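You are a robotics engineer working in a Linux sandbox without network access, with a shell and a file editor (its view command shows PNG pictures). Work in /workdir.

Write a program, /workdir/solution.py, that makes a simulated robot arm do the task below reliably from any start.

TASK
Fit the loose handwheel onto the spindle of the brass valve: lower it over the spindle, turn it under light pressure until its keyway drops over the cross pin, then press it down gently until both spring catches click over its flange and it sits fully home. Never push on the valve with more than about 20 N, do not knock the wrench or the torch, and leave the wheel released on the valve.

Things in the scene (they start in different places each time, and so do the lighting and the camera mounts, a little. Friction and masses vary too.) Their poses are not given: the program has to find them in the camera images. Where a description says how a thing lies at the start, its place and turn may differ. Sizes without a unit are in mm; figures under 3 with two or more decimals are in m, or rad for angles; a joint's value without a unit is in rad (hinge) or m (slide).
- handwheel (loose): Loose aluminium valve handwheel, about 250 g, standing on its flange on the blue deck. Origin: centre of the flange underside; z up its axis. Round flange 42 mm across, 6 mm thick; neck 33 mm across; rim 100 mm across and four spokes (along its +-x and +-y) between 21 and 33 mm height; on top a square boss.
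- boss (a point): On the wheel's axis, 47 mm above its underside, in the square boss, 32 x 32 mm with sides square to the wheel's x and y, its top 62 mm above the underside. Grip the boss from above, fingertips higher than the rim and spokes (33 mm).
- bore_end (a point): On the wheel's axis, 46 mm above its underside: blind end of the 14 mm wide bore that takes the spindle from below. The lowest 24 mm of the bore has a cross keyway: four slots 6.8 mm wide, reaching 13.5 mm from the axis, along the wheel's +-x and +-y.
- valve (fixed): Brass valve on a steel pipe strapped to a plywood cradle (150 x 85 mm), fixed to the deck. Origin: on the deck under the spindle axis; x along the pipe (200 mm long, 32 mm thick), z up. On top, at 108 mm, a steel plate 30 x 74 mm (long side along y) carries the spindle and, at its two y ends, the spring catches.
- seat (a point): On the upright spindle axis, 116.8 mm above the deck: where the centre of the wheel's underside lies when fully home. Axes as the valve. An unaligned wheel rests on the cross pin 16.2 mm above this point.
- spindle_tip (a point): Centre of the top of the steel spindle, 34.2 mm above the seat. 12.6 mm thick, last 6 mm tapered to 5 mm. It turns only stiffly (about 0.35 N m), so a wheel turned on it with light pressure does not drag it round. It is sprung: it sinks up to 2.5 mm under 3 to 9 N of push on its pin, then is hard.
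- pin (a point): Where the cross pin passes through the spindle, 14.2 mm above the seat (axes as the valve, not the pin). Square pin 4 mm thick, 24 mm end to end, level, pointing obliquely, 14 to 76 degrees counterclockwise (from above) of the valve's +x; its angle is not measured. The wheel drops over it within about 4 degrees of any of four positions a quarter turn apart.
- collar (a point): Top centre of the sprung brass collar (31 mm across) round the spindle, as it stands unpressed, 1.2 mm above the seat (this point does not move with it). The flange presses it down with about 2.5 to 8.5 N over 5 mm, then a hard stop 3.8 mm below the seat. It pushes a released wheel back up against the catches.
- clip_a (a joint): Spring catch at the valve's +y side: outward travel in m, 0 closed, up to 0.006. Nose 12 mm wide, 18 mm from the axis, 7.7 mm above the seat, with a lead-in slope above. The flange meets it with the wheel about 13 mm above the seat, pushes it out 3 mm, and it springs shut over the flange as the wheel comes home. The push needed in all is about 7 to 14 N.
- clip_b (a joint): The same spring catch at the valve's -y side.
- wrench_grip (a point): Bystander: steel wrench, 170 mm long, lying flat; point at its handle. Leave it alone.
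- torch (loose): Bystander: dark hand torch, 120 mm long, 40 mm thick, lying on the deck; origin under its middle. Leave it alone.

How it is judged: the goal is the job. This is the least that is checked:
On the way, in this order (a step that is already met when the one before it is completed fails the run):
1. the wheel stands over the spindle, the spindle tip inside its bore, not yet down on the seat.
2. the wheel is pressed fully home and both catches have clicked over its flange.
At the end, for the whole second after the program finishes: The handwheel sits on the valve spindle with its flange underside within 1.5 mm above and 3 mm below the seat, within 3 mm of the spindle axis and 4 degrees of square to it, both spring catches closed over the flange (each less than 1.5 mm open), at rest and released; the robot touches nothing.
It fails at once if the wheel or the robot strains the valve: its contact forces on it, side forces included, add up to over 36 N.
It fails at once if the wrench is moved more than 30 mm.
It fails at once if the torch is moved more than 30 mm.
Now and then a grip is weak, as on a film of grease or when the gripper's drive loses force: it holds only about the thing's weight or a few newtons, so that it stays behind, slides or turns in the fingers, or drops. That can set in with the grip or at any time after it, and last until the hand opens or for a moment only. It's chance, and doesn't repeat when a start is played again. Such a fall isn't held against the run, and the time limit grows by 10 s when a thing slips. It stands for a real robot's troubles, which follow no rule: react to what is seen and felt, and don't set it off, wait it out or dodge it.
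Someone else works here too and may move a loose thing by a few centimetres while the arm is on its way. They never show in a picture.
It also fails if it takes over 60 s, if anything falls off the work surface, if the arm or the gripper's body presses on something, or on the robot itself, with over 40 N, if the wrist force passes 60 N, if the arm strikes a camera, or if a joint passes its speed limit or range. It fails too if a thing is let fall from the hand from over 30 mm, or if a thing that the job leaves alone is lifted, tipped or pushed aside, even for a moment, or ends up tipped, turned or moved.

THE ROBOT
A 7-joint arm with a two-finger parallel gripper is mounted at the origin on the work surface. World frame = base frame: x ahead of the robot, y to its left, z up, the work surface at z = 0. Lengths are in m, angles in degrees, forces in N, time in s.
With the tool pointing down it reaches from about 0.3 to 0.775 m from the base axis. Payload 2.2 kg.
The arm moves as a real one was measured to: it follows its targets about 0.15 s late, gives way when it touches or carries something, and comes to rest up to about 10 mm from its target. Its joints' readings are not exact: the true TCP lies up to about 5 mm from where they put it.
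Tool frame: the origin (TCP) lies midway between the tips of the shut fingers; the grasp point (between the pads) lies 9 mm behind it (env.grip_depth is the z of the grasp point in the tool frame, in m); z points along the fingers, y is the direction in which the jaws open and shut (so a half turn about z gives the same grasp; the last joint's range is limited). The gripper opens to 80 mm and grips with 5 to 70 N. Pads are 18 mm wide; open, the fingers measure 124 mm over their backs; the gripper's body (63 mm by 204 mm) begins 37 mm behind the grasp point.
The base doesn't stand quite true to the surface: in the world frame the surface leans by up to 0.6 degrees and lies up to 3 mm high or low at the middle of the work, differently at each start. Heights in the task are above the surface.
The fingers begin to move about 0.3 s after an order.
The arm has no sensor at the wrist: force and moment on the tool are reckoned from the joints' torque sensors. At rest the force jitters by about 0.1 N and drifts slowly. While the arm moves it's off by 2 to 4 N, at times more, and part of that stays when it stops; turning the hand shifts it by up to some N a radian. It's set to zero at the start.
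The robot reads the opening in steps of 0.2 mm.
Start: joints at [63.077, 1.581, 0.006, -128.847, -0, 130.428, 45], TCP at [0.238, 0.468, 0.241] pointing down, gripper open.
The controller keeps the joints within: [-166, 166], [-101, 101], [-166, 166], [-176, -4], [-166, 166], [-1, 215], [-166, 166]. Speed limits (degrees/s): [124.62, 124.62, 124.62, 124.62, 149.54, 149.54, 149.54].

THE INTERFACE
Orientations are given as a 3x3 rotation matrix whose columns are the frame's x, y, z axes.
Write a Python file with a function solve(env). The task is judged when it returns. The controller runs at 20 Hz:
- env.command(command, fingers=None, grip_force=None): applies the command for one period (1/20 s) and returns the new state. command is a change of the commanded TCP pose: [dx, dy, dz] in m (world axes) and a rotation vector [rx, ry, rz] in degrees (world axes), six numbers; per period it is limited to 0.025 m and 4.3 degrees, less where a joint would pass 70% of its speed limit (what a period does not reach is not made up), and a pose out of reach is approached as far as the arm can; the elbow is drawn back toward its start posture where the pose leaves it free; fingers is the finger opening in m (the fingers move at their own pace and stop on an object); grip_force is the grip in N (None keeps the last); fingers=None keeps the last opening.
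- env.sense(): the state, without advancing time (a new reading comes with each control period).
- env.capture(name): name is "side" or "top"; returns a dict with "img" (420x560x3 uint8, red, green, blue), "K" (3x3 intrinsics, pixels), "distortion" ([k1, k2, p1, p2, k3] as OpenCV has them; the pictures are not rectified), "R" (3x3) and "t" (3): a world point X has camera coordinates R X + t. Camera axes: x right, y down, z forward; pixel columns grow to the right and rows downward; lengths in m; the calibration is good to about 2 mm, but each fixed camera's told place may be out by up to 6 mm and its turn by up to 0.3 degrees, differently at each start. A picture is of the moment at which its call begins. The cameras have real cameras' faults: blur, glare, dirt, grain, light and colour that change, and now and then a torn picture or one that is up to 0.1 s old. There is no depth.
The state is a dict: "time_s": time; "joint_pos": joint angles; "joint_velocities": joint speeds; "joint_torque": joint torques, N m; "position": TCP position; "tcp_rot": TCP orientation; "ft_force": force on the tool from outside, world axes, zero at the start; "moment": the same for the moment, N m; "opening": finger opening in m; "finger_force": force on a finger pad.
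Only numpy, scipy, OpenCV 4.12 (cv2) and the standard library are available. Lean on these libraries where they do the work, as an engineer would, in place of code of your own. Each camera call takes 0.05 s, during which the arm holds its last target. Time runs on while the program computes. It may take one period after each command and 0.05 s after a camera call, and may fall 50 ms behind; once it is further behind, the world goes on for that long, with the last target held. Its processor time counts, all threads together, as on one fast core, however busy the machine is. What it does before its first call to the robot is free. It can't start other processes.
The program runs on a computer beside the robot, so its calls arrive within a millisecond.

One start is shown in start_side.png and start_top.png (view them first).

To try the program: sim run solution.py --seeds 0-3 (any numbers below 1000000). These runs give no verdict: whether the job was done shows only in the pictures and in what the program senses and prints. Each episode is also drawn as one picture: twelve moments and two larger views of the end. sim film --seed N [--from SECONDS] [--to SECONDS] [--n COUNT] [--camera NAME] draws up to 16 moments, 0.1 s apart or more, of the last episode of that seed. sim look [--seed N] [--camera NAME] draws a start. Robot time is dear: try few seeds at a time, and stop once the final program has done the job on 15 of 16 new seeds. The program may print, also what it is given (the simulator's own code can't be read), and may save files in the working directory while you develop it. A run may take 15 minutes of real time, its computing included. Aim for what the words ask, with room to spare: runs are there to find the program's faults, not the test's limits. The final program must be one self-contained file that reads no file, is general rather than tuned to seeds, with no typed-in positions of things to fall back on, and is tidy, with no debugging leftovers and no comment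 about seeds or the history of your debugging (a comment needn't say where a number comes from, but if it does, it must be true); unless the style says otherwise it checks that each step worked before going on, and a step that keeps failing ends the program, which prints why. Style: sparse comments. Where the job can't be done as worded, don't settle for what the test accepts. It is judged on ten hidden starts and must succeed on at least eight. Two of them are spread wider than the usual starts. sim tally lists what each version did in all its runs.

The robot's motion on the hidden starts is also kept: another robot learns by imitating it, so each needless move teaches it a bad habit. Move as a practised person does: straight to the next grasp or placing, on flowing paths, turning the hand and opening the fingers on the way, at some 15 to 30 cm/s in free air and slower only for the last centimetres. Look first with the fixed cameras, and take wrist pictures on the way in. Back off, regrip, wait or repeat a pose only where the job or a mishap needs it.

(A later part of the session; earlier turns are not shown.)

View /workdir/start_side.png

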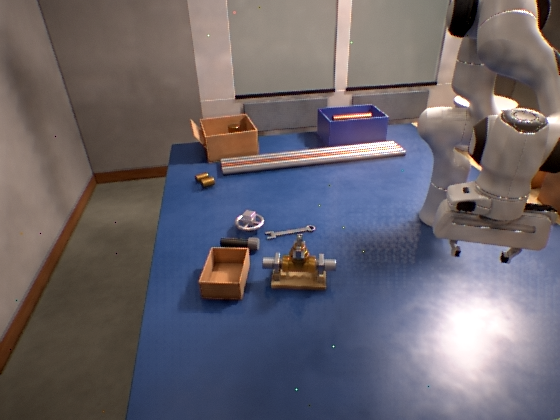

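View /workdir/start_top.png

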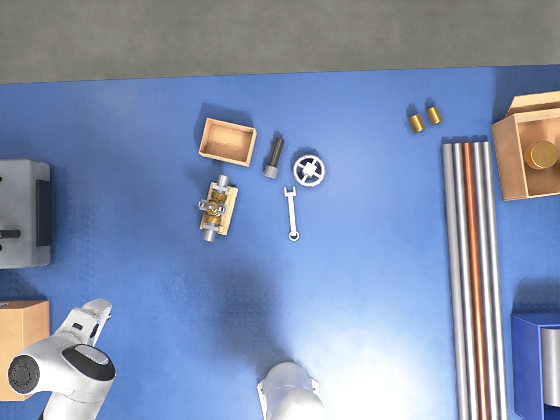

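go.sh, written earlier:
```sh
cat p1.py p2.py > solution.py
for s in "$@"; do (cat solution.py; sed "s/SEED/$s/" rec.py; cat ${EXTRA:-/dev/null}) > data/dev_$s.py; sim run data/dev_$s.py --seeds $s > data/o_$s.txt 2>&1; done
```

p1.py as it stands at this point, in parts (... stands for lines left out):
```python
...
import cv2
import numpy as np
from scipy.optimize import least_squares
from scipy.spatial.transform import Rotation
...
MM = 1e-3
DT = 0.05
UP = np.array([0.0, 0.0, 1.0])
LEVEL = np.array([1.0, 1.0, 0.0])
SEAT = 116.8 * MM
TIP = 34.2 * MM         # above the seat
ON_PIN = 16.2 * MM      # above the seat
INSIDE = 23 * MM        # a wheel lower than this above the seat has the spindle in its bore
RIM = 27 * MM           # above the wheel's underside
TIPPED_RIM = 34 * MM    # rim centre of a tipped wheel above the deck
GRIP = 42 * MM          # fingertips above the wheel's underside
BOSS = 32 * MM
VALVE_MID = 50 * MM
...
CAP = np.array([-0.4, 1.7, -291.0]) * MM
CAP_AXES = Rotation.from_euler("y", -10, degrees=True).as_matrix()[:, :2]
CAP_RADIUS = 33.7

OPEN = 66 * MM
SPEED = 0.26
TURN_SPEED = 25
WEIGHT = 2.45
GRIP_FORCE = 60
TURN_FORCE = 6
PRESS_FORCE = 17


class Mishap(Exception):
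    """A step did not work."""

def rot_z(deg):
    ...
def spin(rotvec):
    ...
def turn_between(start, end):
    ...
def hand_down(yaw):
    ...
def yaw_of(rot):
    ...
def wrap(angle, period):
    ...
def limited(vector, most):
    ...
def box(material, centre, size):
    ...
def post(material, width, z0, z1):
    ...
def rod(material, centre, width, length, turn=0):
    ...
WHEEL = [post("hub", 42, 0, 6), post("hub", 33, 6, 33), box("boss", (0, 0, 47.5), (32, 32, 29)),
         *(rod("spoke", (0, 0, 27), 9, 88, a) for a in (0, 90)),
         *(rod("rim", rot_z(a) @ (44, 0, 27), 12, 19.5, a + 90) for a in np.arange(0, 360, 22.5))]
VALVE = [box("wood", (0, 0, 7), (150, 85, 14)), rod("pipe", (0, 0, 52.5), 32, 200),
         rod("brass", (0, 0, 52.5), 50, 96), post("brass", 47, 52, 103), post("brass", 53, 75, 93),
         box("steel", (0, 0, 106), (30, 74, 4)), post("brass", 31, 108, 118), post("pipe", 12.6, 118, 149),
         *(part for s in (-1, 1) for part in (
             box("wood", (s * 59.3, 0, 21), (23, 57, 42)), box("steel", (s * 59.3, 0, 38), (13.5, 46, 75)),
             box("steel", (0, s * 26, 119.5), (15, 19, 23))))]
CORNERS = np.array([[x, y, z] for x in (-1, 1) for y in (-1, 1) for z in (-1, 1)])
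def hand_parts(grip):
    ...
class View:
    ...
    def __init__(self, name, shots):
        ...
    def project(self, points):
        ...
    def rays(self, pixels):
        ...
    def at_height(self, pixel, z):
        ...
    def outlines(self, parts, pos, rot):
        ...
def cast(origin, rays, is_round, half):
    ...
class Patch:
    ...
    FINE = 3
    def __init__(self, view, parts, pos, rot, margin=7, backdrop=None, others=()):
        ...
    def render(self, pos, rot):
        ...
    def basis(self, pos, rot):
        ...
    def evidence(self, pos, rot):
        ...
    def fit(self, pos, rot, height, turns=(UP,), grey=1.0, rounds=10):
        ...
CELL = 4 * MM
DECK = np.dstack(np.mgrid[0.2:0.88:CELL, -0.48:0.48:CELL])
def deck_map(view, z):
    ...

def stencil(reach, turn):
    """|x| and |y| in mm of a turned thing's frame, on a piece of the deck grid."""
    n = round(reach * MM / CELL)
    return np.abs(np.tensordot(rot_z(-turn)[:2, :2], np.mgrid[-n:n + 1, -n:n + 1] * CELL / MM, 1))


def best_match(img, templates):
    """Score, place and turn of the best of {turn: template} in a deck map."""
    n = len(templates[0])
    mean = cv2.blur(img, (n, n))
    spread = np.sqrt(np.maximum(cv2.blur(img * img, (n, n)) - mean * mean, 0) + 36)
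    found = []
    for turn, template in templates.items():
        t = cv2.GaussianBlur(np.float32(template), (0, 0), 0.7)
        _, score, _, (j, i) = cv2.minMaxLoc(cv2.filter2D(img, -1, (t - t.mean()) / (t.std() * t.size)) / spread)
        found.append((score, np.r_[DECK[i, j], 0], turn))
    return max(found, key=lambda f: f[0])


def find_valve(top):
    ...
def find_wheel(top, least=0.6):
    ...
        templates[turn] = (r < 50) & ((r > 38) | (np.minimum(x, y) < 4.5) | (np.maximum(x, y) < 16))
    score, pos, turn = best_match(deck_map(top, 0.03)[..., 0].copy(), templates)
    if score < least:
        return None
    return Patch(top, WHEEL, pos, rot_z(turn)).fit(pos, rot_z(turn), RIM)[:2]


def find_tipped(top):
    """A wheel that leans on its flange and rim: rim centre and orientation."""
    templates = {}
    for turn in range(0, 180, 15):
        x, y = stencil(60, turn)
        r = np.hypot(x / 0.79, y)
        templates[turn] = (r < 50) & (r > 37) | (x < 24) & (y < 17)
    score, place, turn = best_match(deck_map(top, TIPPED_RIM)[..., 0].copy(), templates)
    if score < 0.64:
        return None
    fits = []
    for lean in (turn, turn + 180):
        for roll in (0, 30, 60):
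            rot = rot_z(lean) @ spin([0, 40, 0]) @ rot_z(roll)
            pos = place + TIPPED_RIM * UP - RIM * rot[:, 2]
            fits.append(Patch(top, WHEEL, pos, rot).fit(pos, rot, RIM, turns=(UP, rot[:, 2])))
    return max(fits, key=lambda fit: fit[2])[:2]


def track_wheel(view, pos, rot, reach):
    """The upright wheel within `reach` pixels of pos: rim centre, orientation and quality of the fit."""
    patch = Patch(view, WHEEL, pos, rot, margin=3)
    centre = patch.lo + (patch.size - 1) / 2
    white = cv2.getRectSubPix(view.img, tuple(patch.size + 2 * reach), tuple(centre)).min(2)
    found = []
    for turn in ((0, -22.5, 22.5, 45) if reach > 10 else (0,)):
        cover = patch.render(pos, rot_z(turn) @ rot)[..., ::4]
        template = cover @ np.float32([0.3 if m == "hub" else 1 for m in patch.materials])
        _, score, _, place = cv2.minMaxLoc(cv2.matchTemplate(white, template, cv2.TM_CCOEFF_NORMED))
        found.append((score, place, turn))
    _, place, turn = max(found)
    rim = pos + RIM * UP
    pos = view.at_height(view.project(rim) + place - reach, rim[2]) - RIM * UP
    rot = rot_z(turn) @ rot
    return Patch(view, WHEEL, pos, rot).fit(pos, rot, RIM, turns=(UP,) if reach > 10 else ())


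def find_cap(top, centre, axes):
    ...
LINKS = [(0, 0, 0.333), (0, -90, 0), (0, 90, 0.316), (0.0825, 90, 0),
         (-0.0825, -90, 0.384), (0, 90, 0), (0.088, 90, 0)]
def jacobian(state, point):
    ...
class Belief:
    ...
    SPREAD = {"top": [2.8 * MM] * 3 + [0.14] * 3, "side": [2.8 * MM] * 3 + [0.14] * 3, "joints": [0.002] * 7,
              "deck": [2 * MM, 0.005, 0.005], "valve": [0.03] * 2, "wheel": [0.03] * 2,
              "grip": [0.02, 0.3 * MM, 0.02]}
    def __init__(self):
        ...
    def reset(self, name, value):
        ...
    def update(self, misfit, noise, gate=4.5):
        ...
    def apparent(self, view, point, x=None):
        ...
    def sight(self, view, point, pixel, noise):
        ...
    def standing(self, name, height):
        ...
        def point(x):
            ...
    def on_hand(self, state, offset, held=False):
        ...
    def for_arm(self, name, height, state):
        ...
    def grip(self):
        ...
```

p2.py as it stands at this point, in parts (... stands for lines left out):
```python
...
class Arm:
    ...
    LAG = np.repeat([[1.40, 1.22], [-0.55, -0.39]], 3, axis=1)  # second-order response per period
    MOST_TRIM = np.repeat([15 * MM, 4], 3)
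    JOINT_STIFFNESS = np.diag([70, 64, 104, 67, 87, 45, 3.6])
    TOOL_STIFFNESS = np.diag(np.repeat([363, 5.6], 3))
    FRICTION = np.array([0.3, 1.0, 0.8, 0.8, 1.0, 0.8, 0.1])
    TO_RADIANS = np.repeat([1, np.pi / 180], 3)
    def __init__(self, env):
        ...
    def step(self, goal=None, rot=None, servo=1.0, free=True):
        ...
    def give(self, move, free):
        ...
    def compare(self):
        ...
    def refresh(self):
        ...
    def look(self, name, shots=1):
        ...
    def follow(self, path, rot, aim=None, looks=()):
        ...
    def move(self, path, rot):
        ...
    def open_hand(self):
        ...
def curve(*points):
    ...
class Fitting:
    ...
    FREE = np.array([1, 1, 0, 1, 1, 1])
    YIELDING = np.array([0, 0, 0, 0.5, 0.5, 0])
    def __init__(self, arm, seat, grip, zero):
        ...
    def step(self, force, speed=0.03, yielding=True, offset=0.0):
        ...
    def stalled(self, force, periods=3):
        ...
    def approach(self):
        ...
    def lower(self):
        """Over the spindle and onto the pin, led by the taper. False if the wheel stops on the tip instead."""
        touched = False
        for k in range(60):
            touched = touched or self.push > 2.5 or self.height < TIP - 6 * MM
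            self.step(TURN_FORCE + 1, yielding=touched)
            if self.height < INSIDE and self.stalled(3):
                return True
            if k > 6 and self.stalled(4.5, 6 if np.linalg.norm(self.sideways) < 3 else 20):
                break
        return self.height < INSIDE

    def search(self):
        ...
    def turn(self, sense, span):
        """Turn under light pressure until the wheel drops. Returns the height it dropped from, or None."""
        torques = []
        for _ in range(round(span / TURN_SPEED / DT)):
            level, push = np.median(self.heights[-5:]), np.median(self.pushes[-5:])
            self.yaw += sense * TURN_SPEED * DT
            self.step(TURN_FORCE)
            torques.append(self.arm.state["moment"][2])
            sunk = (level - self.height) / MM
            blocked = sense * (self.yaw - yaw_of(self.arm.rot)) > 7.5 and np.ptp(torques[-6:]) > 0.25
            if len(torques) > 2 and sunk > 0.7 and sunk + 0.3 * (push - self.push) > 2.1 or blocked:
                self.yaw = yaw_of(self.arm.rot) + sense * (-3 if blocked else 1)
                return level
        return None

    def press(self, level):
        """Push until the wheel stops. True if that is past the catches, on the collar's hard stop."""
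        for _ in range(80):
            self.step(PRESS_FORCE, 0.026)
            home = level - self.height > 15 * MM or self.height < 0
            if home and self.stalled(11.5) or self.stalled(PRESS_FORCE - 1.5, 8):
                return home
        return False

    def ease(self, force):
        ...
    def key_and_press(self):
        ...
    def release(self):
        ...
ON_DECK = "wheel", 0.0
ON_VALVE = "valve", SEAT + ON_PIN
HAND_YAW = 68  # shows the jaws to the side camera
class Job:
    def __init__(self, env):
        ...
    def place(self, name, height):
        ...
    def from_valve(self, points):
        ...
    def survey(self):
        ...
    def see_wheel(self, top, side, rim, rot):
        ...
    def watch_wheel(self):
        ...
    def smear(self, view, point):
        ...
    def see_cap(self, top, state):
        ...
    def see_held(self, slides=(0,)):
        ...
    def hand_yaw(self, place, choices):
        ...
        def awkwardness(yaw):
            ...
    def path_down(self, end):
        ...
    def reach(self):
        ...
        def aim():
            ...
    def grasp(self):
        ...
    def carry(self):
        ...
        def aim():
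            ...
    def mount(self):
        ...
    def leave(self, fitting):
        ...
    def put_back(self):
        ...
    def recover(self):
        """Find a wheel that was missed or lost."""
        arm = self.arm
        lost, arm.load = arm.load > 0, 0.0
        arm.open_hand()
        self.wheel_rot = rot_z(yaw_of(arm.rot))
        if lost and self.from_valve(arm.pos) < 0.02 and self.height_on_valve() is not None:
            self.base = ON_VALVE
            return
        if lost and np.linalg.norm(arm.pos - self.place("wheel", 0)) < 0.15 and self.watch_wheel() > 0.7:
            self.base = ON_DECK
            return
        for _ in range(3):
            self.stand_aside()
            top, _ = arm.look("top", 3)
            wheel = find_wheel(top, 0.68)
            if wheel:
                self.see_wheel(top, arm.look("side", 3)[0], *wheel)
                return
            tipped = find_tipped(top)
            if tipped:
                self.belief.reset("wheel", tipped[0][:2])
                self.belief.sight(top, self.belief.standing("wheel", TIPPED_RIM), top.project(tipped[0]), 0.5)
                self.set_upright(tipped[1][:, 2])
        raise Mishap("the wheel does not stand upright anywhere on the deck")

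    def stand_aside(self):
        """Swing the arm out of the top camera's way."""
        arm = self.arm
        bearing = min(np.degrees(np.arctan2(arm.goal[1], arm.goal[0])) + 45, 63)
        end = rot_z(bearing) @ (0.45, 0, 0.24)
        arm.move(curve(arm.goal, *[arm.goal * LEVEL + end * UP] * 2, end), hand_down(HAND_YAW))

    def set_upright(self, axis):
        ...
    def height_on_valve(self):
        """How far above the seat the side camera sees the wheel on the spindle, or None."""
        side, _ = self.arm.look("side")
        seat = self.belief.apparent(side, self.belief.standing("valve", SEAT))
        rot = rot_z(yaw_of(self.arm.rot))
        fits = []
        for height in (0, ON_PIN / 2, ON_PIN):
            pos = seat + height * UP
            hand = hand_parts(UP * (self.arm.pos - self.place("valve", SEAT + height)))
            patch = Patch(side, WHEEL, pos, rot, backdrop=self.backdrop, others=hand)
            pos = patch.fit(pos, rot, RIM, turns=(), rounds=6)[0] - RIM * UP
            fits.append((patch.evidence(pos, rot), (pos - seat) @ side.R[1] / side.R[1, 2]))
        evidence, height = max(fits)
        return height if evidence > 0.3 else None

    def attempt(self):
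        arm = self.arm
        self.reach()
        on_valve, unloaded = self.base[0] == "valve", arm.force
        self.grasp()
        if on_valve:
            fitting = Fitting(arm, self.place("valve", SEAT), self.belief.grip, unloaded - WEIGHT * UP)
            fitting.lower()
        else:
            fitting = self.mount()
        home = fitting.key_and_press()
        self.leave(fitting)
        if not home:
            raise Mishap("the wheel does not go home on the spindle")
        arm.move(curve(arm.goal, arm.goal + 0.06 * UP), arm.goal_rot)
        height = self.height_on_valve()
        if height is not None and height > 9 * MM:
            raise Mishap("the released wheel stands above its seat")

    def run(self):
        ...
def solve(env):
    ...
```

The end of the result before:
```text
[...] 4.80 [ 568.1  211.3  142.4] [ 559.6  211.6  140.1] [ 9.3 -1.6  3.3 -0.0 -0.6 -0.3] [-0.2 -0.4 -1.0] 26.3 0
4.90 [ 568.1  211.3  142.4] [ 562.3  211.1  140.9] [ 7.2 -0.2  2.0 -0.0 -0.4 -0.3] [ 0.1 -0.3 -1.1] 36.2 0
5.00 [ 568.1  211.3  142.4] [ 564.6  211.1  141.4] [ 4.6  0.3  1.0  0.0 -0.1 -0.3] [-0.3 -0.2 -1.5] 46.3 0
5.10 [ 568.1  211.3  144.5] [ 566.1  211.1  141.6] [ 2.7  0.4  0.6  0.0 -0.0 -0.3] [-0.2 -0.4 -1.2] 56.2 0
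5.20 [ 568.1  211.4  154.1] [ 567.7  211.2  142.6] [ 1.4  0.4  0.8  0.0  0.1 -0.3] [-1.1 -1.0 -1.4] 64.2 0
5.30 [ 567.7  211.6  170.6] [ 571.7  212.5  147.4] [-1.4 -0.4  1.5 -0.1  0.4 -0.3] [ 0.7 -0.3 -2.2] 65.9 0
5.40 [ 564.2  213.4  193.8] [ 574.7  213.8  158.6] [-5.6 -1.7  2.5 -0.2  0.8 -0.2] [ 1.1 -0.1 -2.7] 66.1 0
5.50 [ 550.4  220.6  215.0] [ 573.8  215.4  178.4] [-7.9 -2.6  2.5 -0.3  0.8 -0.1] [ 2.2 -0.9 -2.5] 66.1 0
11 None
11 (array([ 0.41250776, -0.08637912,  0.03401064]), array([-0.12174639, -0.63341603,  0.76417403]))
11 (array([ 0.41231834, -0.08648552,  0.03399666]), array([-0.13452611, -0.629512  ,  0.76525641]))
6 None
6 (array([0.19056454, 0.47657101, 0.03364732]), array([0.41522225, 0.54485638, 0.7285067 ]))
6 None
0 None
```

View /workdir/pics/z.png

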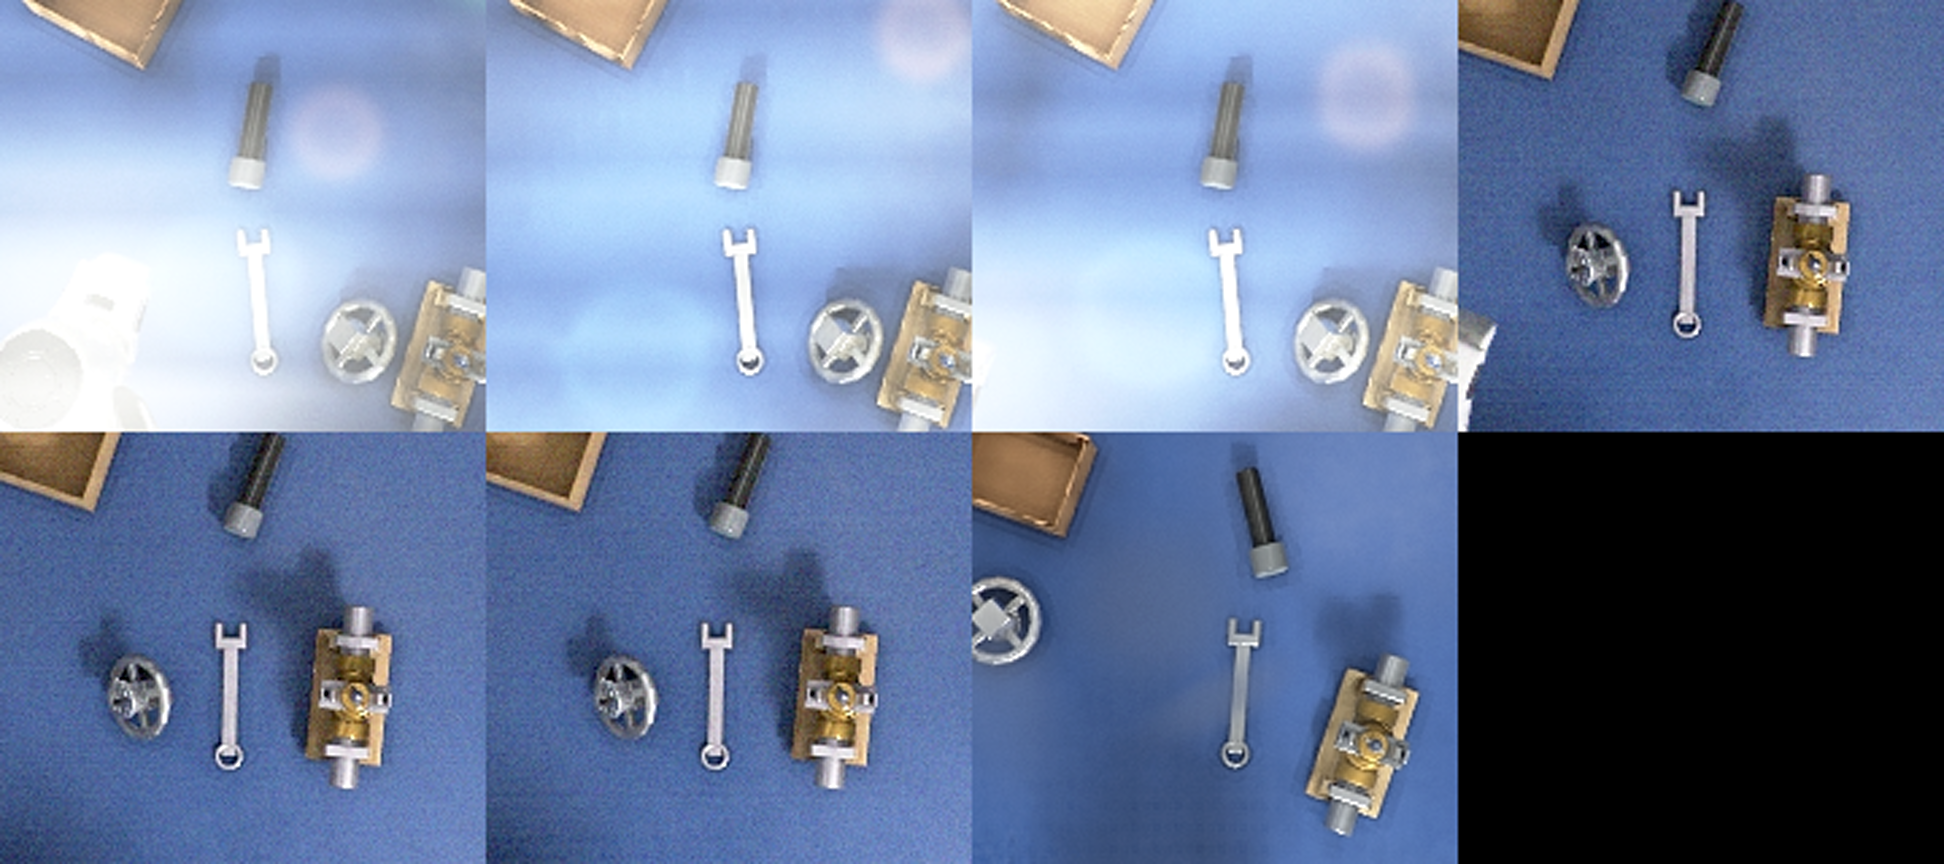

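```bash
cd /workdir; python3 - <<'E'
s=open('p1.py').read()
s=s.replace('''def best_match(img, templates):
    """Score, place and turn of the best of {turn: template} in a deck map."""''','''def best_match(img, templates, within=None):
    """Score, place and turn of the best of {turn: template} in a deck map, or in the masked part of it."""''').replace("        _, score, _, (j, i) = cv2.minMaxLoc(cv2.filter2D(img, -1, (t - t.mean()) / (t.std() * t.size)) / spread)","        scores = cv2.filter2D(img, -1, (t - t.mean()) / (t.std() * t.size)) / spread\n        _, score, _, (j, i) = cv2.minMaxLoc(scores, within)")
a=s.index("def find_tipped");b=s.index("def track_wheel")
s=s[:a]+'''def find_tipped(top, near):
    """A wheel that leans on its flange and rim: the two mirrored poses (rim centre, orientation), if any."""
    templates = {}
    for turn in range(0, 180, 15):
        x, y = stencil(60, turn)
        r = np.hypot(x / 0.79, y)
        templates[turn] = (r < 50) & (r > 37) | (x < 24) & (y < 17)
    within = np.uint8(np.linalg.norm(DECK - near[:2], axis=2) < 0.22)
    score, place, turn = best_match(deck_map(top, TIPPED_RIM)[..., 0].copy(), templates, within)
    if score < 0.6:
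        return []

    def fit(lean, roll):
        rot = rot_z(lean) @ spin([0, 40, 0]) @ rot_z(roll)
        pos = place + TIPPED_RIM * UP - RIM * rot[:, 2]
        return Patch(top, WHEEL, pos, rot).fit(pos, rot, RIM, turns=(UP, rot[:, 2]))

    return [max((fit(lean, roll) for roll in (0, 30, 60)), key=lambda f: f[2])[:2] for lean in (turn, turn + 180)]


'''+s[b:]
open('p1.py','w').write(s)
s=open('p2.py').read()
a=s.index("        if lost and np.linalg.norm");b=s.index("    def stand_aside")
s=s[:a]+'''        last = arm.pos
        if lost and np.linalg.norm((last - self.place("wheel", 0))[:2]) < 0.07 and self.watch_wheel() > 0.7:
            self.base = ON_DECK
            return
        for _ in range(3):
            self.stand_aside()
            top, side = arm.look("top", 3)[0], arm.look("side", 3)[0]
            wheel = find_wheel(top, 0.68)
            if wheel:
                self.see_wheel(top, side, *wheel)
                return
            poses = find_tipped(top, last)
            if poses:
                self.set_upright(self.see_tipped(top, side, poses))
        raise Mishap("the wheel does not stand upright anywhere on the deck")

    def see_tipped(self, top, side, poses):
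        """Take in a tipped wheel. Returns its axis, in the pose that the side camera favours."""
        rim, point = poses[0][0], self.belief.standing("wheel", TIPPED_RIM)
        self.belief.reset("wheel", rim[:2])
        self.belief.sight(top, point, top.project((rim + poses[1][0]) / 2), 0.5)

        def evidence(rot):
            pos = self.belief.apparent(side, point) - RIM * rot[:, 2]
            patch = Patch(side, WHEEL, pos, rot, backdrop=self.backdrop)
            return patch.evidence(patch.fit(pos, rot, RIM, turns=())[0] - RIM * rot[:, 2], rot)

        return max((rot for _, rot in poses), key=evidence)[:, 2]

'''+s[b:]
s=s.replace("if home and self.stalled(11.5) or","if home and self.stalled(11, 2) or")
open('p2.py','w').write(s)
E
for p in "11 4.6" "0 3.45"; do set -- $p; (echo "T0=$2"; cat drop.py) > data/x.py; EXTRA=data/x.py bash go.sh $1;  grep -v -E "printed|1 run" data/o_$1.txt; cp data/r_$1.pkl data/d_$1.pkl; done
cat > weak.py <<'E'
_c=_Env.command
_w=[True]
def _cmd(s,c,**k):
    t=s.e.sense()['time_s']
    if t>T0 and k['fingers']: _w[0]=False
    if T0<t and _w[0]: k['grip_force']=5
    return _c(s,c,**k)
_Env.command=_cmd
E
for p in "6 4.2" "4 6.6"; do set -- $p; (echo "T0=$2"; cat weak.py) > data/x.py; EXTRA=data/x.py bash go.sh $1;  grep -v -E "printed|1 run" data/o_$1.txt; done; grep press data/f_2.txt | tail -12
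```

```text
seed 11: ran (22.75 s, 0.45 s of it while the program computed)
  peaks (forces smoothed over 0.04 s; joint_speed as a share of its limit): {'wrist_N': 21.98, 'joint_speed': 0.52}
    3.09 grasp None [-1.2 -0.0 40.7]
    Trying again: the wheel slipped out of the hand
    6.24 height_on_valve None [-1.2 -0.0 40.7]
    8.46 recover None [-1.1 -0.0 41.3]
    11.71 grasp None [-2.1  0.0 40.9]
    13.41 carry 0.0 [-2.0  0.0 46.2]
    14.03 approach None [-1.0  0.3 38.1] maxF 0.4
    14.93 lower 1.0 [ 0.5 -1.6 18.7] maxF 6.0
    Trying again: the wheel slid in the fingers
    16.27 grasp None [-0.6  0.1 43.2]
    16.73 lower 1.0 [  1.3   0.5  15.0] maxF 6.6
    19.02 turn 0.0156 [ 9.1 -0.5 14.5] maxF 7.4
    20.07 press 1.0 [11.6 -5.6 -2.5] maxF 12.0
    21.32 height_on_valve None [-0.6  0.1 43.2]
    The wheel is home and released.
seed 11 drawn, picture: /workdir/pics/film_68_11.png
seed 0: ran (15.55 s, 0.3 s of it while the program computed)
  peaks (forces smoothed over 0.04 s; joint_speed as a share of its limit): {'wrist_N': 11.17, 'joint_speed': 0.34}
    3.60 grasp None [-0.5 -0.1 40.5]
    Trying again: the wheel slipped out of the hand
    5.10 recover None [-0.5 -0.1 40.5]
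    6.90 grasp None [-1.6 -0.1 41.5]
    9.70 carry 1.0 [-2.0 -0.1 41.6]
    10.47 approach None [-0.2 -0.3 37.9] maxF 0.8
    11.47 lower 1.0 [ 1.3 -1.2 12.9] maxF 4.0
    12.12 turn 0.012 [ 1.2 -1.6 10.5] maxF 6.6
    12.92 press 1.0 [ 1.8 -0.6 -5.6] maxF 17.2
    14.17 height_on_valve 0.0002 [-1.5 -0.1 41.4]
    The wheel is home and released.
seed 0 drawn, picture: /workdir/pics/film_69_0.png
seed 6: ran (16.21 s, 0.31 s of it while the program computed)
  peaks (forces smoothed over 0.04 s; joint_speed as a share of its limit): {'wrist_N': 13.28, 'joint_speed': 0.36}
    3.64 grasp None [-1.0 -0.0 40.9]
    6.04 carry 0.0 [-0.8 -0.0 40.1]
    6.86 approach None [-0.1  0.1 37.3] maxF 0.5
    7.71 lower 1.0 [  0.8   0.1  15.2] maxF 6.4
    Trying again: the wheel slid in the fingers
    9.01 grasp None [-0.5 -0.0 40.8]
    9.61 lower 1.0 [  0.1   0.5  15.5] maxF 4.3
    12.66 turn 0.0121 [-0.4 -0.9 10.1] maxF 7.4
    13.56 press 1.0 [-0.6 -1.2 -3.6] maxF 12.4
    14.81 height_on_valve 0.0006 [-0.5 -0.0 40.8]
    The wheel is home and released.
seed 6 drawn, picture: /workdir/pics/film_70_6.png
seed 4: ran (13.26 s, 0.36 s of it while the program computed)
  peaks (forces smoothed over 0.04 s; joint_speed as a share of its limit): {'wrist_N': 10.61, 'joint_speed': 0.54}
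    3.48 grasp None [-3.9 -0.0 40.4]
    6.28 carry 1.0 [-4.2 -0.0 40.8]
    7.07 approach None [-0.1  0.2 37.0] maxF 1.0
    8.12 lower 1.0 [  1.7   0.1  14.1] maxF 5.9
    9.72 turn 0.0143 [  4.9   1.9  12.9] maxF 7.7
    10.62 press 1.0 [ 5.0  2.6 -0.0] maxF 11.9
    11.87 height_on_valve 0.002 [-4.5 -0.0 40.5]
    The wheel is home and released.
seed 4 drawn, picture: /workdir/pics/film_71_4.png
23.39 press [-0.1 -1.4  2.3] [-1.6 -3.2  4.2] 37.5 0.7 [-0.0  0.3] -0.16 31.7 64
23.44 press [-0.2 -1.4 -0.0] [-1.5 -4.0  1.8] 37.6 0.7 [-0.1  0.4] -0.20 31.7 64
23.49 press [-0.2 -1.4 -2.4] [-2.7 -3.6  7.6] 37.6 0.7 [-0.2  0.3] -0.20 31.7 64
23.54 press [-0.1 -1.4 -3.6] [-3.5 -3.1  9.6] 37.6 0.7 [-0.2  0.3] -0.18 31.7 64
23.59 press [-0.1 -1.5 -3.8] [-3.9 -2.3  9.8] 37.6 0.6 [-0.2  0.3] -0.18 31.7 64
23.64 press [-0.0 -1.5 -3.8] [-3.7 -2.4 10.1] 37.6 0.6 [-0.2  0.3] -0.17 31.7 64
23.69 press [-0.1 -1.5 -3.8] [-3.8 -2.4 10.5] 37.6 0.6 [-0.2  0.3] -0.18 31.7 64
23.74 press [-0.1 -1.4 -4.0] [-3.6 -2.5 10.8] 37.6 0.6 [-0.2  0.3] -0.19 31.7 64
23.79 press [-0.1 -1.4 -4.4] [-3.8 -2.7 11.5] 37.6 0.6 [-0.1  0.3] -0.21 31.7 64
23.84 press [-0.1 -1.4 -5.0] [-3.6 -2.9 12.6] 37.6 0.6 [-0.1  0.3] -0.22 31.7 64
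23.89 press [ 0.1 -1.5 -5.2] [-4.6 -2.3 17.0] 37.7 0.6 [-0.0  0.2] -0.16 31.7 64
23.94 press [ 0.1 -1.6 -5.3] [-5.0 -1.4 18.9] 37.7 0.6 [-0.0  0.2] -0.16 31.7 64
```

```bash
cd /workdir; grep turn data/f_6.txt | tail -22; echo; awk 'NR>30 && NR%3==0' data/f_11.txt; sim film --seed 11 --from 10.5 --to 21.5 --n 12
```

View /workdir/pics/film_68_11.png

```text
11.61 turn [-0.1  0.2 14.9] [ 4.3 -2.6  5.5] 40.0 -4.8 [-0.1 -0.0] 0.10 31.9 59
11.66 turn [-0.1  0.2 14.9] [ 4.4 -3.3  5.8] 38.7 -4.8 [-0.1 -0.0] 0.12 31.9 59
11.71 turn [-0.1  0.2 14.9] [ 4.4 -3.2  6.5] 37.5 -4.8 [-0.1 -0.0] 0.13 31.9 59
11.76 turn [-0.1  0.2 14.9] [ 4.7 -2.5  6.3] 36.2 -4.9 [-0.1 -0.0] 0.20 31.9 59
11.81 turn [-0.0  0.2 14.9] [ 4.2 -3.3  6.4] 35.0 -4.9 [-0.1 -0.0] 0.14 31.9 59
11.86 turn [-0.0  0.2 14.9] [ 4.3 -3.4  5.9] 33.7 -4.9 [-0.1 -0.0] 0.16 31.9 59
11.91 turn [  0.0   0.2  14.9] [ 3.7 -3.3  6.0] 32.5 -4.9 [-0.1 -0.0] 0.05 31.9 59
11.96 turn [  0.0   0.2  14.9] [ 4.2 -3.4  5.4] 31.2 -4.9 [-0.1 -0.0] 0.15 31.9 59
12.01 turn [  0.0   0.2  15.0] [ 3.6 -2.5  5.7] 30.0 -4.9 [-0.1 -0.0] 0.07 31.9 59
12.06 turn [  0.1   0.2  15.0] [ 3.7 -3.1  5.8] 28.7 -4.9 [-0.1 -0.0] 0.07 31.9 59
12.11 turn [  0.1   0.2  15.0] [ 3.5 -3.6  5.3] 27.5 -4.9 [-0.1 -0.0] 0.05 31.9 59
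12.16 turn [  0.1   0.2  15.0] [ 3.7 -3.7  4.5] 26.2 -4.9 [-0.1 -0.0] 0.08 31.9 59
12.21 turn [  0.1   0.2  15.0] [ 3.5 -4.1  4.6] 25.0 -4.9 [-0.1 -0.0] 0.05 31.9 59
12.26 turn [  0.1   0.1  15.0] [ 4.0 -4.5  4.7] 23.7 -4.9 [-0.1 -0.0] 0.16 31.9 59
12.31 turn [  0.1   0.1  15.0] [ 4.5 -4.7  1.8] 22.5 -4.9 [-0.1 -0.0] 0.09 31.9 59
12.36 turn [-0.1 -0.1 14.6] [ 5.1 -5.8  1.9] 21.2 -4.9 [-0.1 -0.0] 0.17 31.9 59
12.41 turn [-0.3 -0.3 13.9] [ 4.9 -5.3  2.3] 20.0 -4.8 [-0.1 -0.0] 0.15 31.9 59
12.46 turn [-0.3 -0.5 13.0] [ 5.3 -5.5  3.2] 18.7 -4.8 [-0.1 -0.1] 0.28 31.9 59
12.51 turn [-0.4 -0.8 12.1] [ 5.4 -5.0  4.0] 17.5 -4.8 [-0.2 -0.1] 0.38 31.9 59
12.56 turn [-0.4 -0.9 11.3] [ 6.3 -5.0  4.5] 16.2 -4.9 [-0.2 -0.1] 0.56 31.9 59
12.61 turn [-0.4 -0.9 10.6] [ 6.7 -5.2  4.3] 15.0 -4.9 [-0.2 -0.1] 0.68 31.9 59
12.66 turn [-0.4 -0.9 10.1] [ 5.8 -5.3  3.4] 13.8 -4.9 [-0.2 -0.1] 0.59 31.9 59

16.48 lower [  0.3   0.8  15.9] [ 1.4  0.6 -0.3] 71.1 0.0 [-0.1  0.0] -0.07 31.5 59
16.62 lower [  1.0   0.7  15.4] [ 0.1  0.5  4.3] 71.1 0.0 [ 0.1 -0.0] -0.03 31.5 59
16.77 turn [  1.5   0.5  14.9] [-0.9  0.7  7.3] 71.1 -1.2 [ 0.3 -0.1] -0.02 31.5 59
16.93 turn [  1.9   0.5  14.8] [-0.9  1.1  6.5] 70.7 -4.6 [ 0.5  0.0] 0.01 31.5 59
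17.07 turn [  2.0   0.6  14.8] [ 0.3  1.1  4.8] 68.2 -5.9 [ 0.5  0.1] 0.02 31.5 59
17.23 turn [  2.5   1.2  14.7] [-0.7 -0.5  5.3] 64.8 -6.2 [ 0.5  0.1] 0.04 31.5 59
17.38 turn [  2.8   1.3  14.6] [-1.7 -0.4  5.8] 61.1 -6.3 [ 0.6  0.0] 0.08 31.5 59
17.52 turn [  2.9   1.5  14.7] [-0.5 -0.6  5.6] 57.4 -6.3 [ 0.6  0.0] 0.01 31.5 59
17.68 turn [  3.2   1.7  14.8] [ 1.2 -0.0  5.7] 53.6 -6.3 [ 0.6  0.0] -0.08 31.5 59
17.82 turn [  3.4   1.9  14.9] [ 0.1  0.4  6.4] 49.9 -6.3 [ 0.6 -0.0] -0.03 31.5 59
17.98 turn [  3.7   1.9  15.1] [-0.3  0.4  6.9] 46.1 -6.2 [ 0.6 -0.0] -0.01 31.5 59
18.12 turn [  4.1   1.9  15.2] [-0.8  0.4  5.5] 42.3 -6.2 [ 0.6 -0.1] 0.01 31.5 59
18.27 turn [  4.6   1.9  15.4] [-0.9  0.4  6.2] 38.5 -6.2 [ 0.7 -0.1] 0.01 31.5 60
18.43 turn [  5.3   1.6  15.5] [-1.1 -0.4  7.2] 34.7 -6.1 [ 0.7 -0.1] 0.00 31.5 59
18.57 turn [  6.5   0.9  15.7] [-1.9  0.0  6.7] 30.9 -6.1 [ 0.7 -0.1] 0.05 31.5 59
18.73 turn [  7.3   0.3  15.7] [-1.7  1.3  6.2] 27.1 -6.0 [ 0.7 -0.2] 0.09 31.5 59
18.88 turn [ 8.4 -0.3 15.6] [-2.5  1.7  7.0] 23.4 -6.0 [ 0.8 -0.2] 0.13 31.5 59
19.02 turn [ 9.1 -0.5 14.5] [-0.5  0.9  1.1] 19.6 -6.0 [ 0.6 -0.1] 0.10 31.5 59
19.18 press [10.6 -0.2 11.9] [-2.0  0.6  4.4] 17.3 1.3 [ 0.4 -0.0] 0.04 31.5 61
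19.32 press [11.6 -0.1 11.2] [-2.1  1.7  7.4] 17.8 0.8 [ 0.3 -0.0] 0.06 31.5 61
19.48 press [ 12.3   0.0  10.5] [-2.2  1.5 10.3] 17.9 0.6 [ 0.3 -0.0] 0.07 31.5 61
19.62 press [12.6 -1.4  8.1] [ 0.3 -4.0  5.6] 18.0 0.6 [ 0.1  0.0] 0.13 31.5 61
19.77 press [11.3 -4.8  2.0] [-3.5 -7.6 -0.2] 17.9 0.7 [-0.6  0.3] 0.13 31.5 62
19.93 press [11.7 -5.5 -2.4] [-3.2 -2.6 11.2] 18.0 0.6 [-0.8  0.4] 0.04 31.5 61
20.07 press [11.6 -5.6 -2.5] [-3.1 -1.8 12.0] 18.1 0.5 [-0.8  0.4] 0.02 31.5 61
picture: /workdir/pics/part_1_11.png
```

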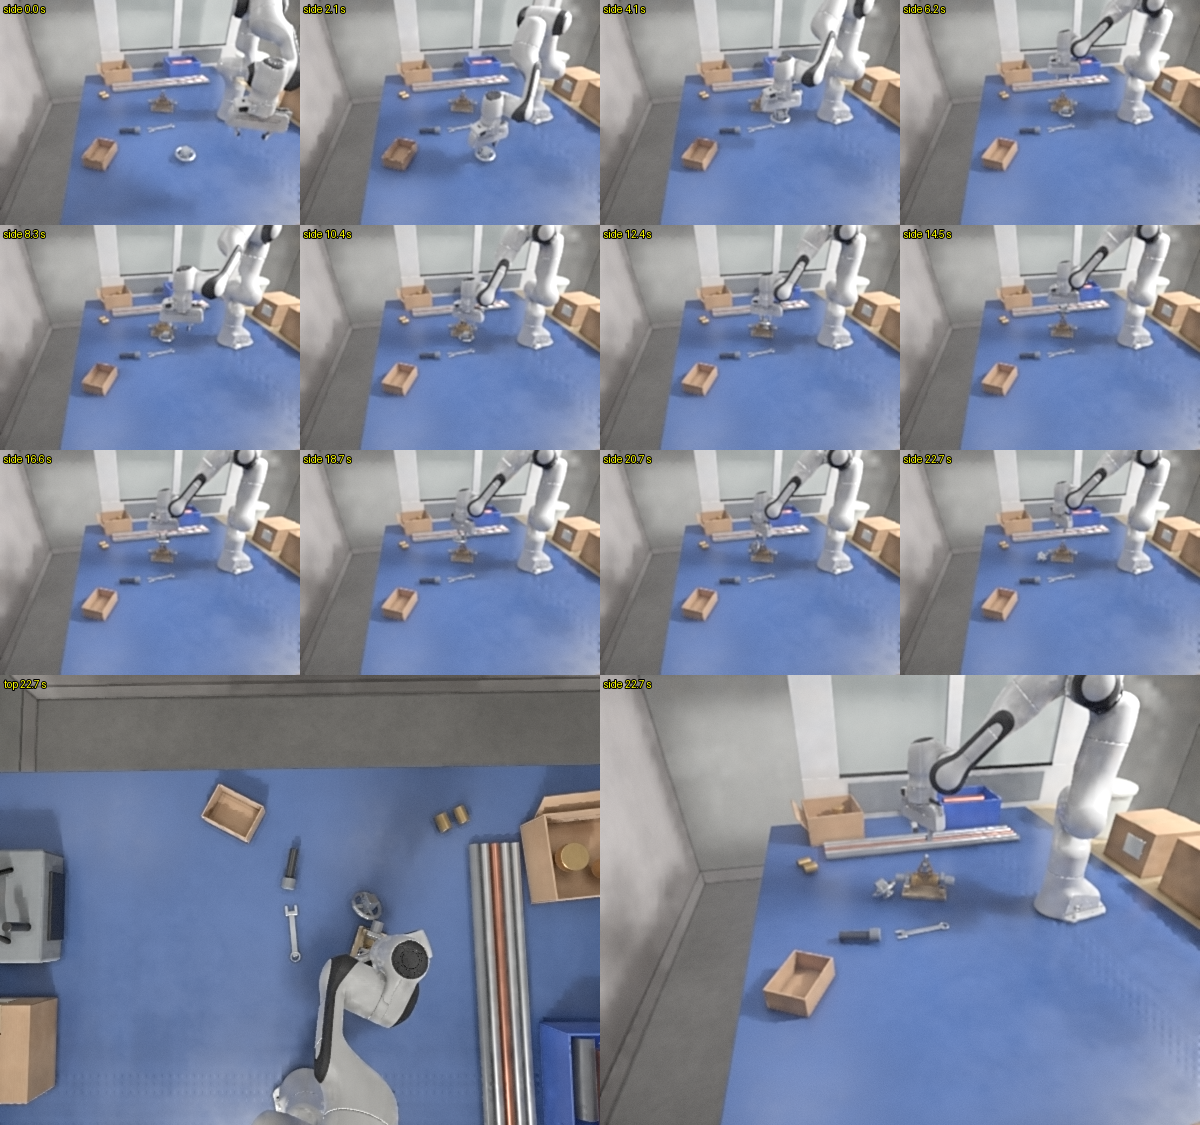

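```bash
cd /workdir; python3 - <<'E'
s=open('p2.py').read()
a=s.index("        torques = []");b=s.index("    def ease(")
s=s[:a]+'''        first, torques = len(self.heights) - 1, []
        for _ in range(round(span / TURN_SPEED / DT)):
            level, push = np.median(self.heights[first:][-14:]), np.median(self.pushes[first:][-14:])
            self.yaw += sense * TURN_SPEED * DT
            self.step(TURN_FORCE)
            torques.append(-sense * self.arm.state["moment"][2])
            sunk = (level - self.height) / MM
            dropped = sunk > 0.5 and sunk + 0.35 * (push - self.push) > 1.7  # more than the spindle's spring gives
            blocked = min(torques[-2:]) - np.median(torques[-10:]) > 0.3
            if dropped or blocked:
                self.yaw = yaw_of(self.arm.rot) + sense * (-3 if blocked else 1)
                return level
        return None

    def press(self, level):
        """Push until the wheel stops. True if that is past the catches, on the collar's hard stop."""
        for _ in range(80):
            home = level - self.height > 15 * MM or self.height < 0
            if home and self.stalled(11, 2) or self.stalled(PRESS_FORCE - 1.5, 8):
                return home
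            self.step(13.5 if home else PRESS_FORCE, 0.026)
        return False

'''+s[b:]
s=s.replace("find_wheel(top, 0.68)","find_wheel(top, 0.76)").replace("evidence > 0.3 else","evidence > 0.2 else")
s=s.replace('''        if height is not None and height > 9 * MM:''','''        if height is None:
            height = self.height_on_valve()
        if height is None:
            self.base = None
            raise Mishap("the released wheel is not seen on the valve")
        if height > 9 * MM:''')
open('p2.py','w').write(s)
E
sed -i 's/^TURN_FORCE = 6$/TURN_FORCE = 6.5/' p1.py; sed -i 's/self.step(TURN_FORCE + 1, yielding=touched)/self.step(TURN_FORCE + 0.5, yielding=touched)/' p2.py
cat >> rec.py <<'E'
_ev=Patch.evidence
def _e(s,*a):
    r=_ev(s,*a); print('%.2f'%r,end=' | '); return r
Patch.evidence=_e
E
(echo "T0=4.6"; cat drop.py) > data/x.py; EXTRA=data/x.py bash go.sh 11; bash go.sh $(seq 20 27); for s in 11 $(seq 20 27); do grep -v -E "printed|1 run|drawn" data/o_$s.txt; done
```

```text
seed 11: ran (29.48 s, 0.78 s of it while the program computed)
  peaks (forces smoothed over 0.04 s; joint_speed as a share of its limit): {'wrist_N': 29.11, 'joint_speed': 0.52}
    0.55 | 3.10 grasp None [-1.3 -0.0 40.7]
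    Trying again: the wheel slipped out of the hand
    0.30 | 0.19 | 14.05 recover None [-1.2 -0.0 41.1]
    0.60 | 17.51 grasp None [-2.6  0.0 40.8]
    0.40 | 0.47 | 0.48 | 19.26 carry 0.0 [-2.6  0.0 52.3]
    19.88 approach None [-1.1 -0.3 34.7] maxF 0.4
    21.02 lower 1.0 [ 0.3 -5.2 12.6] maxF 8.7
    Trying again: the wheel slid in the fingers
    Trying again: the fingers closed to 43 mm, not on the boss
    Stopped: the wheel does not stand upright anywhere on the deck
seed 20: ran (14.12 s, 0.33 s of it while the program computed)
  peaks (forces smoothed over 0.04 s; joint_speed as a share of its limit): {'wrist_N': 13.52, 'joint_speed': 0.39}; upsets: ['handwheel was moved 26 mm at 2.3 s']
    0.49 | 4.41 grasp None [-1.6  0.0 41.2]
    0.52 | 0.52 | 0.13 | 6.61 carry 1.0 [-0.2  0.0 40.6]
    7.42 approach None [-0.1  0.4 37.4] maxF 0.2
    8.32 lower 1.0 [  0.8   0.7  14.2] maxF 5.1
    10.38 turn 0.0134 [  0.3   0.8  12.7] maxF 8.4
    11.47 press 1.0 [ 0.1  1.9 -4.6] maxF 18.1
    0.66 | 0.62 | 0.16 | 12.72 height_on_valve -0.0007 [-0.3 -0.0 40.5]
    The wheel is home and released.
seed 21: ran (13.22 s, 0.32 s of it while the program computed)
  peaks (forces smoothed over 0.04 s; joint_speed as a share of its limit): {'wrist_N': 10.52, 'joint_speed': 0.5}
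    0.48 | 3.65 grasp None [-1.9  0.0 41.2]
    0.55 | 0.52 | 0.33 | 6.50 carry 1.0 [-2.1  0.0 41.3]
    7.33 approach None [-0.2  0.8 38.1] maxF 1.1
    8.28 lower 1.0 [ 0.7 -1.2 16.7] maxF 4.7
    9.57 turn 0.0155 [ 0.6 -1.6 14.2] maxF 7.4
    10.57 press 1.0 [ 0.7 -2.0 -2.6] maxF 12.6
    0.46 | 0.44 | 0.24 | 11.82 height_on_valve 0.002 [-2.0 -0.0 41.6]
    The wheel is home and released.
seed 22: ran (14.79 s, 0.34 s of it while the program computed)
  peaks (forces smoothed over 0.04 s; joint_speed as a share of its limit): {'wrist_N': 11.01, 'joint_speed': 0.33}
    0.55 | 4.88 grasp None [-0.2 -0.0 41.1]
    0.57 | 0.57 | 0.14 | 7.72 carry 1.0 [ 0.2 -0.1 40.3]
    8.56 approach None [ 0.2 -0.6 36.9] maxF 0.8
    9.41 lower 1.0 [ 0.9 -0.0 14.1] maxF 6.0
    11.16 turn 0.0136 [ 1.6 -0.0 12.8] maxF 7.2
    12.16 press 1.0 [ 2.0  0.3 -4.7] maxF 12.5
    0.70 | 0.63 | 0.32 | 13.41 height_on_valve 0.0002 [ 0.3 -0.1 40.2]
    The wheel is home and released.
seed 23: ran (13.35 s, 0.3 s of it while the program computed)
  peaks (forces smoothed over 0.04 s; joint_speed as a share of its limit): {'wrist_N': 9.92, 'joint_speed': 0.51}; upsets: ['handwheel was moved 27 mm at 1.9 s']
    0.64 | 3.99 grasp None [-1.5 -0.1 41.3]
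    0.54 | 0.48 | 0.19 | 6.19 carry 1.0 [-1.6 -0.0 41.3]
    6.97 approach None [-0.1  0.0 38.0] maxF 0.6
    7.87 lower 1.0 [-0.6 -2.5 15.5] maxF 7.1
    9.72 turn 0.0147 [-1.0 -3.3 13.9] maxF 7.3
    10.72 press 1.0 [-0.5 -2.4 -3.5] maxF 12.2
    0.67 | 0.66 | 0.55 | 11.97 height_on_valve 0.0012 [-0.7  0.0 40.7]
    The wheel is home and released.
seed 24: ran (14.99 s, 0.39 s of it while the program computed)
  peaks (forces smoothed over 0.04 s; joint_speed as a share of its limit): {'wrist_N': 9.84, 'joint_speed': 0.42}; upsets: ['handwheel was moved 35 mm at 3.1 s']
    0.45 | 5.24 grasp None [-3.8 -0.0 39.8]
    0.55 | 0.54 | 0.54 | 8.54 carry 1.0 [-1.8 -0.1 40.0]
    9.58 approach None [ 0.4 -1.1 33.9] maxF 1.0
    10.38 lower 1.0 [  1.0   0.8  17.0] maxF 5.4
    11.38 turn 0.0165 [  1.5   0.8  15.3] maxF 7.2
    12.33 press 1.0 [ 1.7  1.7 -1.8] maxF 12.2
    0.66 | 0.65 | 0.48 | 13.58 height_on_valve 0.0002 [-2.4 -0.1 40.3]
    The wheel is home and released.
seed 25: ran (14.81 s, 0.31 s of it while the program computed)
  peaks (forces smoothed over 0.04 s; joint_speed as a share of its limit): {'wrist_N': 14.74, 'joint_speed': 0.45}
    0.44 | 3.94 grasp None [-5.4 -0.0 40.0]
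    0.42 | 0.29 | 0.20 | 6.39 carry 1.0 [-5.5 -0.0 39.8]
    7.67 approach None [  0.6   0.9  36.8] maxF 1.1
    8.62 lower 1.0 [ 0.7 -0.6 16.7] maxF 3.7
    11.17 turn 0.015 [ 1.8 -1.7 13.8] maxF 7.5
    12.17 press 1.0 [ 1.3 -1.1 -2.1] maxF 13.5
    0.39 | 0.39 | 0.27 | 13.42 height_on_valve 0.0022 [-5.5 -0.0 39.8]
    The wheel is home and released.
seed 26: ran (14.37 s, 0.32 s of it while the program computed)
  peaks (forces smoothed over 0.04 s; joint_speed as a share of its limit): {'wrist_N': 13.04, 'joint_speed': 0.4}
    0.56 | 3.95 grasp None [-3.4 -0.0 40.2]
    0.59 | 0.56 | 0.33 | 6.45 carry 1.0 [-3.7 -0.0 40.6]
    7.22 approach None [-0.1  0.2 37.8] maxF 0.4
    8.07 lower 1.0 [-0.6 -0.5 15.5] maxF 5.1
    10.72 turn 0.0145 [ 1.3 -0.7 13.5] maxF 7.3
    11.72 press 1.0 [ 0.3 -0.2 -3.1] maxF 14.4
    0.58 | 0.53 | 0.26 | 12.97 height_on_valve 0.0017 [-3.7 -0.0 40.7]
    The wheel is home and released.
seed 27: ran (12.93 s, 0.33 s of it while the program computed)
  peaks (forces smoothed over 0.04 s; joint_speed as a share of its limit): {'wrist_N': 10.58, 'joint_speed': 0.35}; upsets: ['handwheel was moved 32 mm at 2.5 s']
    0.52 | 4.69 grasp None [-1.3 -0.1 40.4]
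    0.51 | 0.48 | 0.41 | 6.84 carry 1.0 [-1.1 -0.1 40.6]
    7.68 approach None [-0.1 -0.5 37.0] maxF 0.5
    8.48 lower 1.0 [ 0.7 -0.1 15.7] maxF 4.6
    9.33 turn 0.0145 [ 1.1 -0.0 13.1] maxF 8.2
    10.28 press 1.0 [ 1.3  0.5 -3.5] maxF 15.9
    0.57 | 0.52 | 0.37 | 11.53 height_on_valve 0.0004 [-1.0 -0.1 40.5]
    The wheel is home and released.
```

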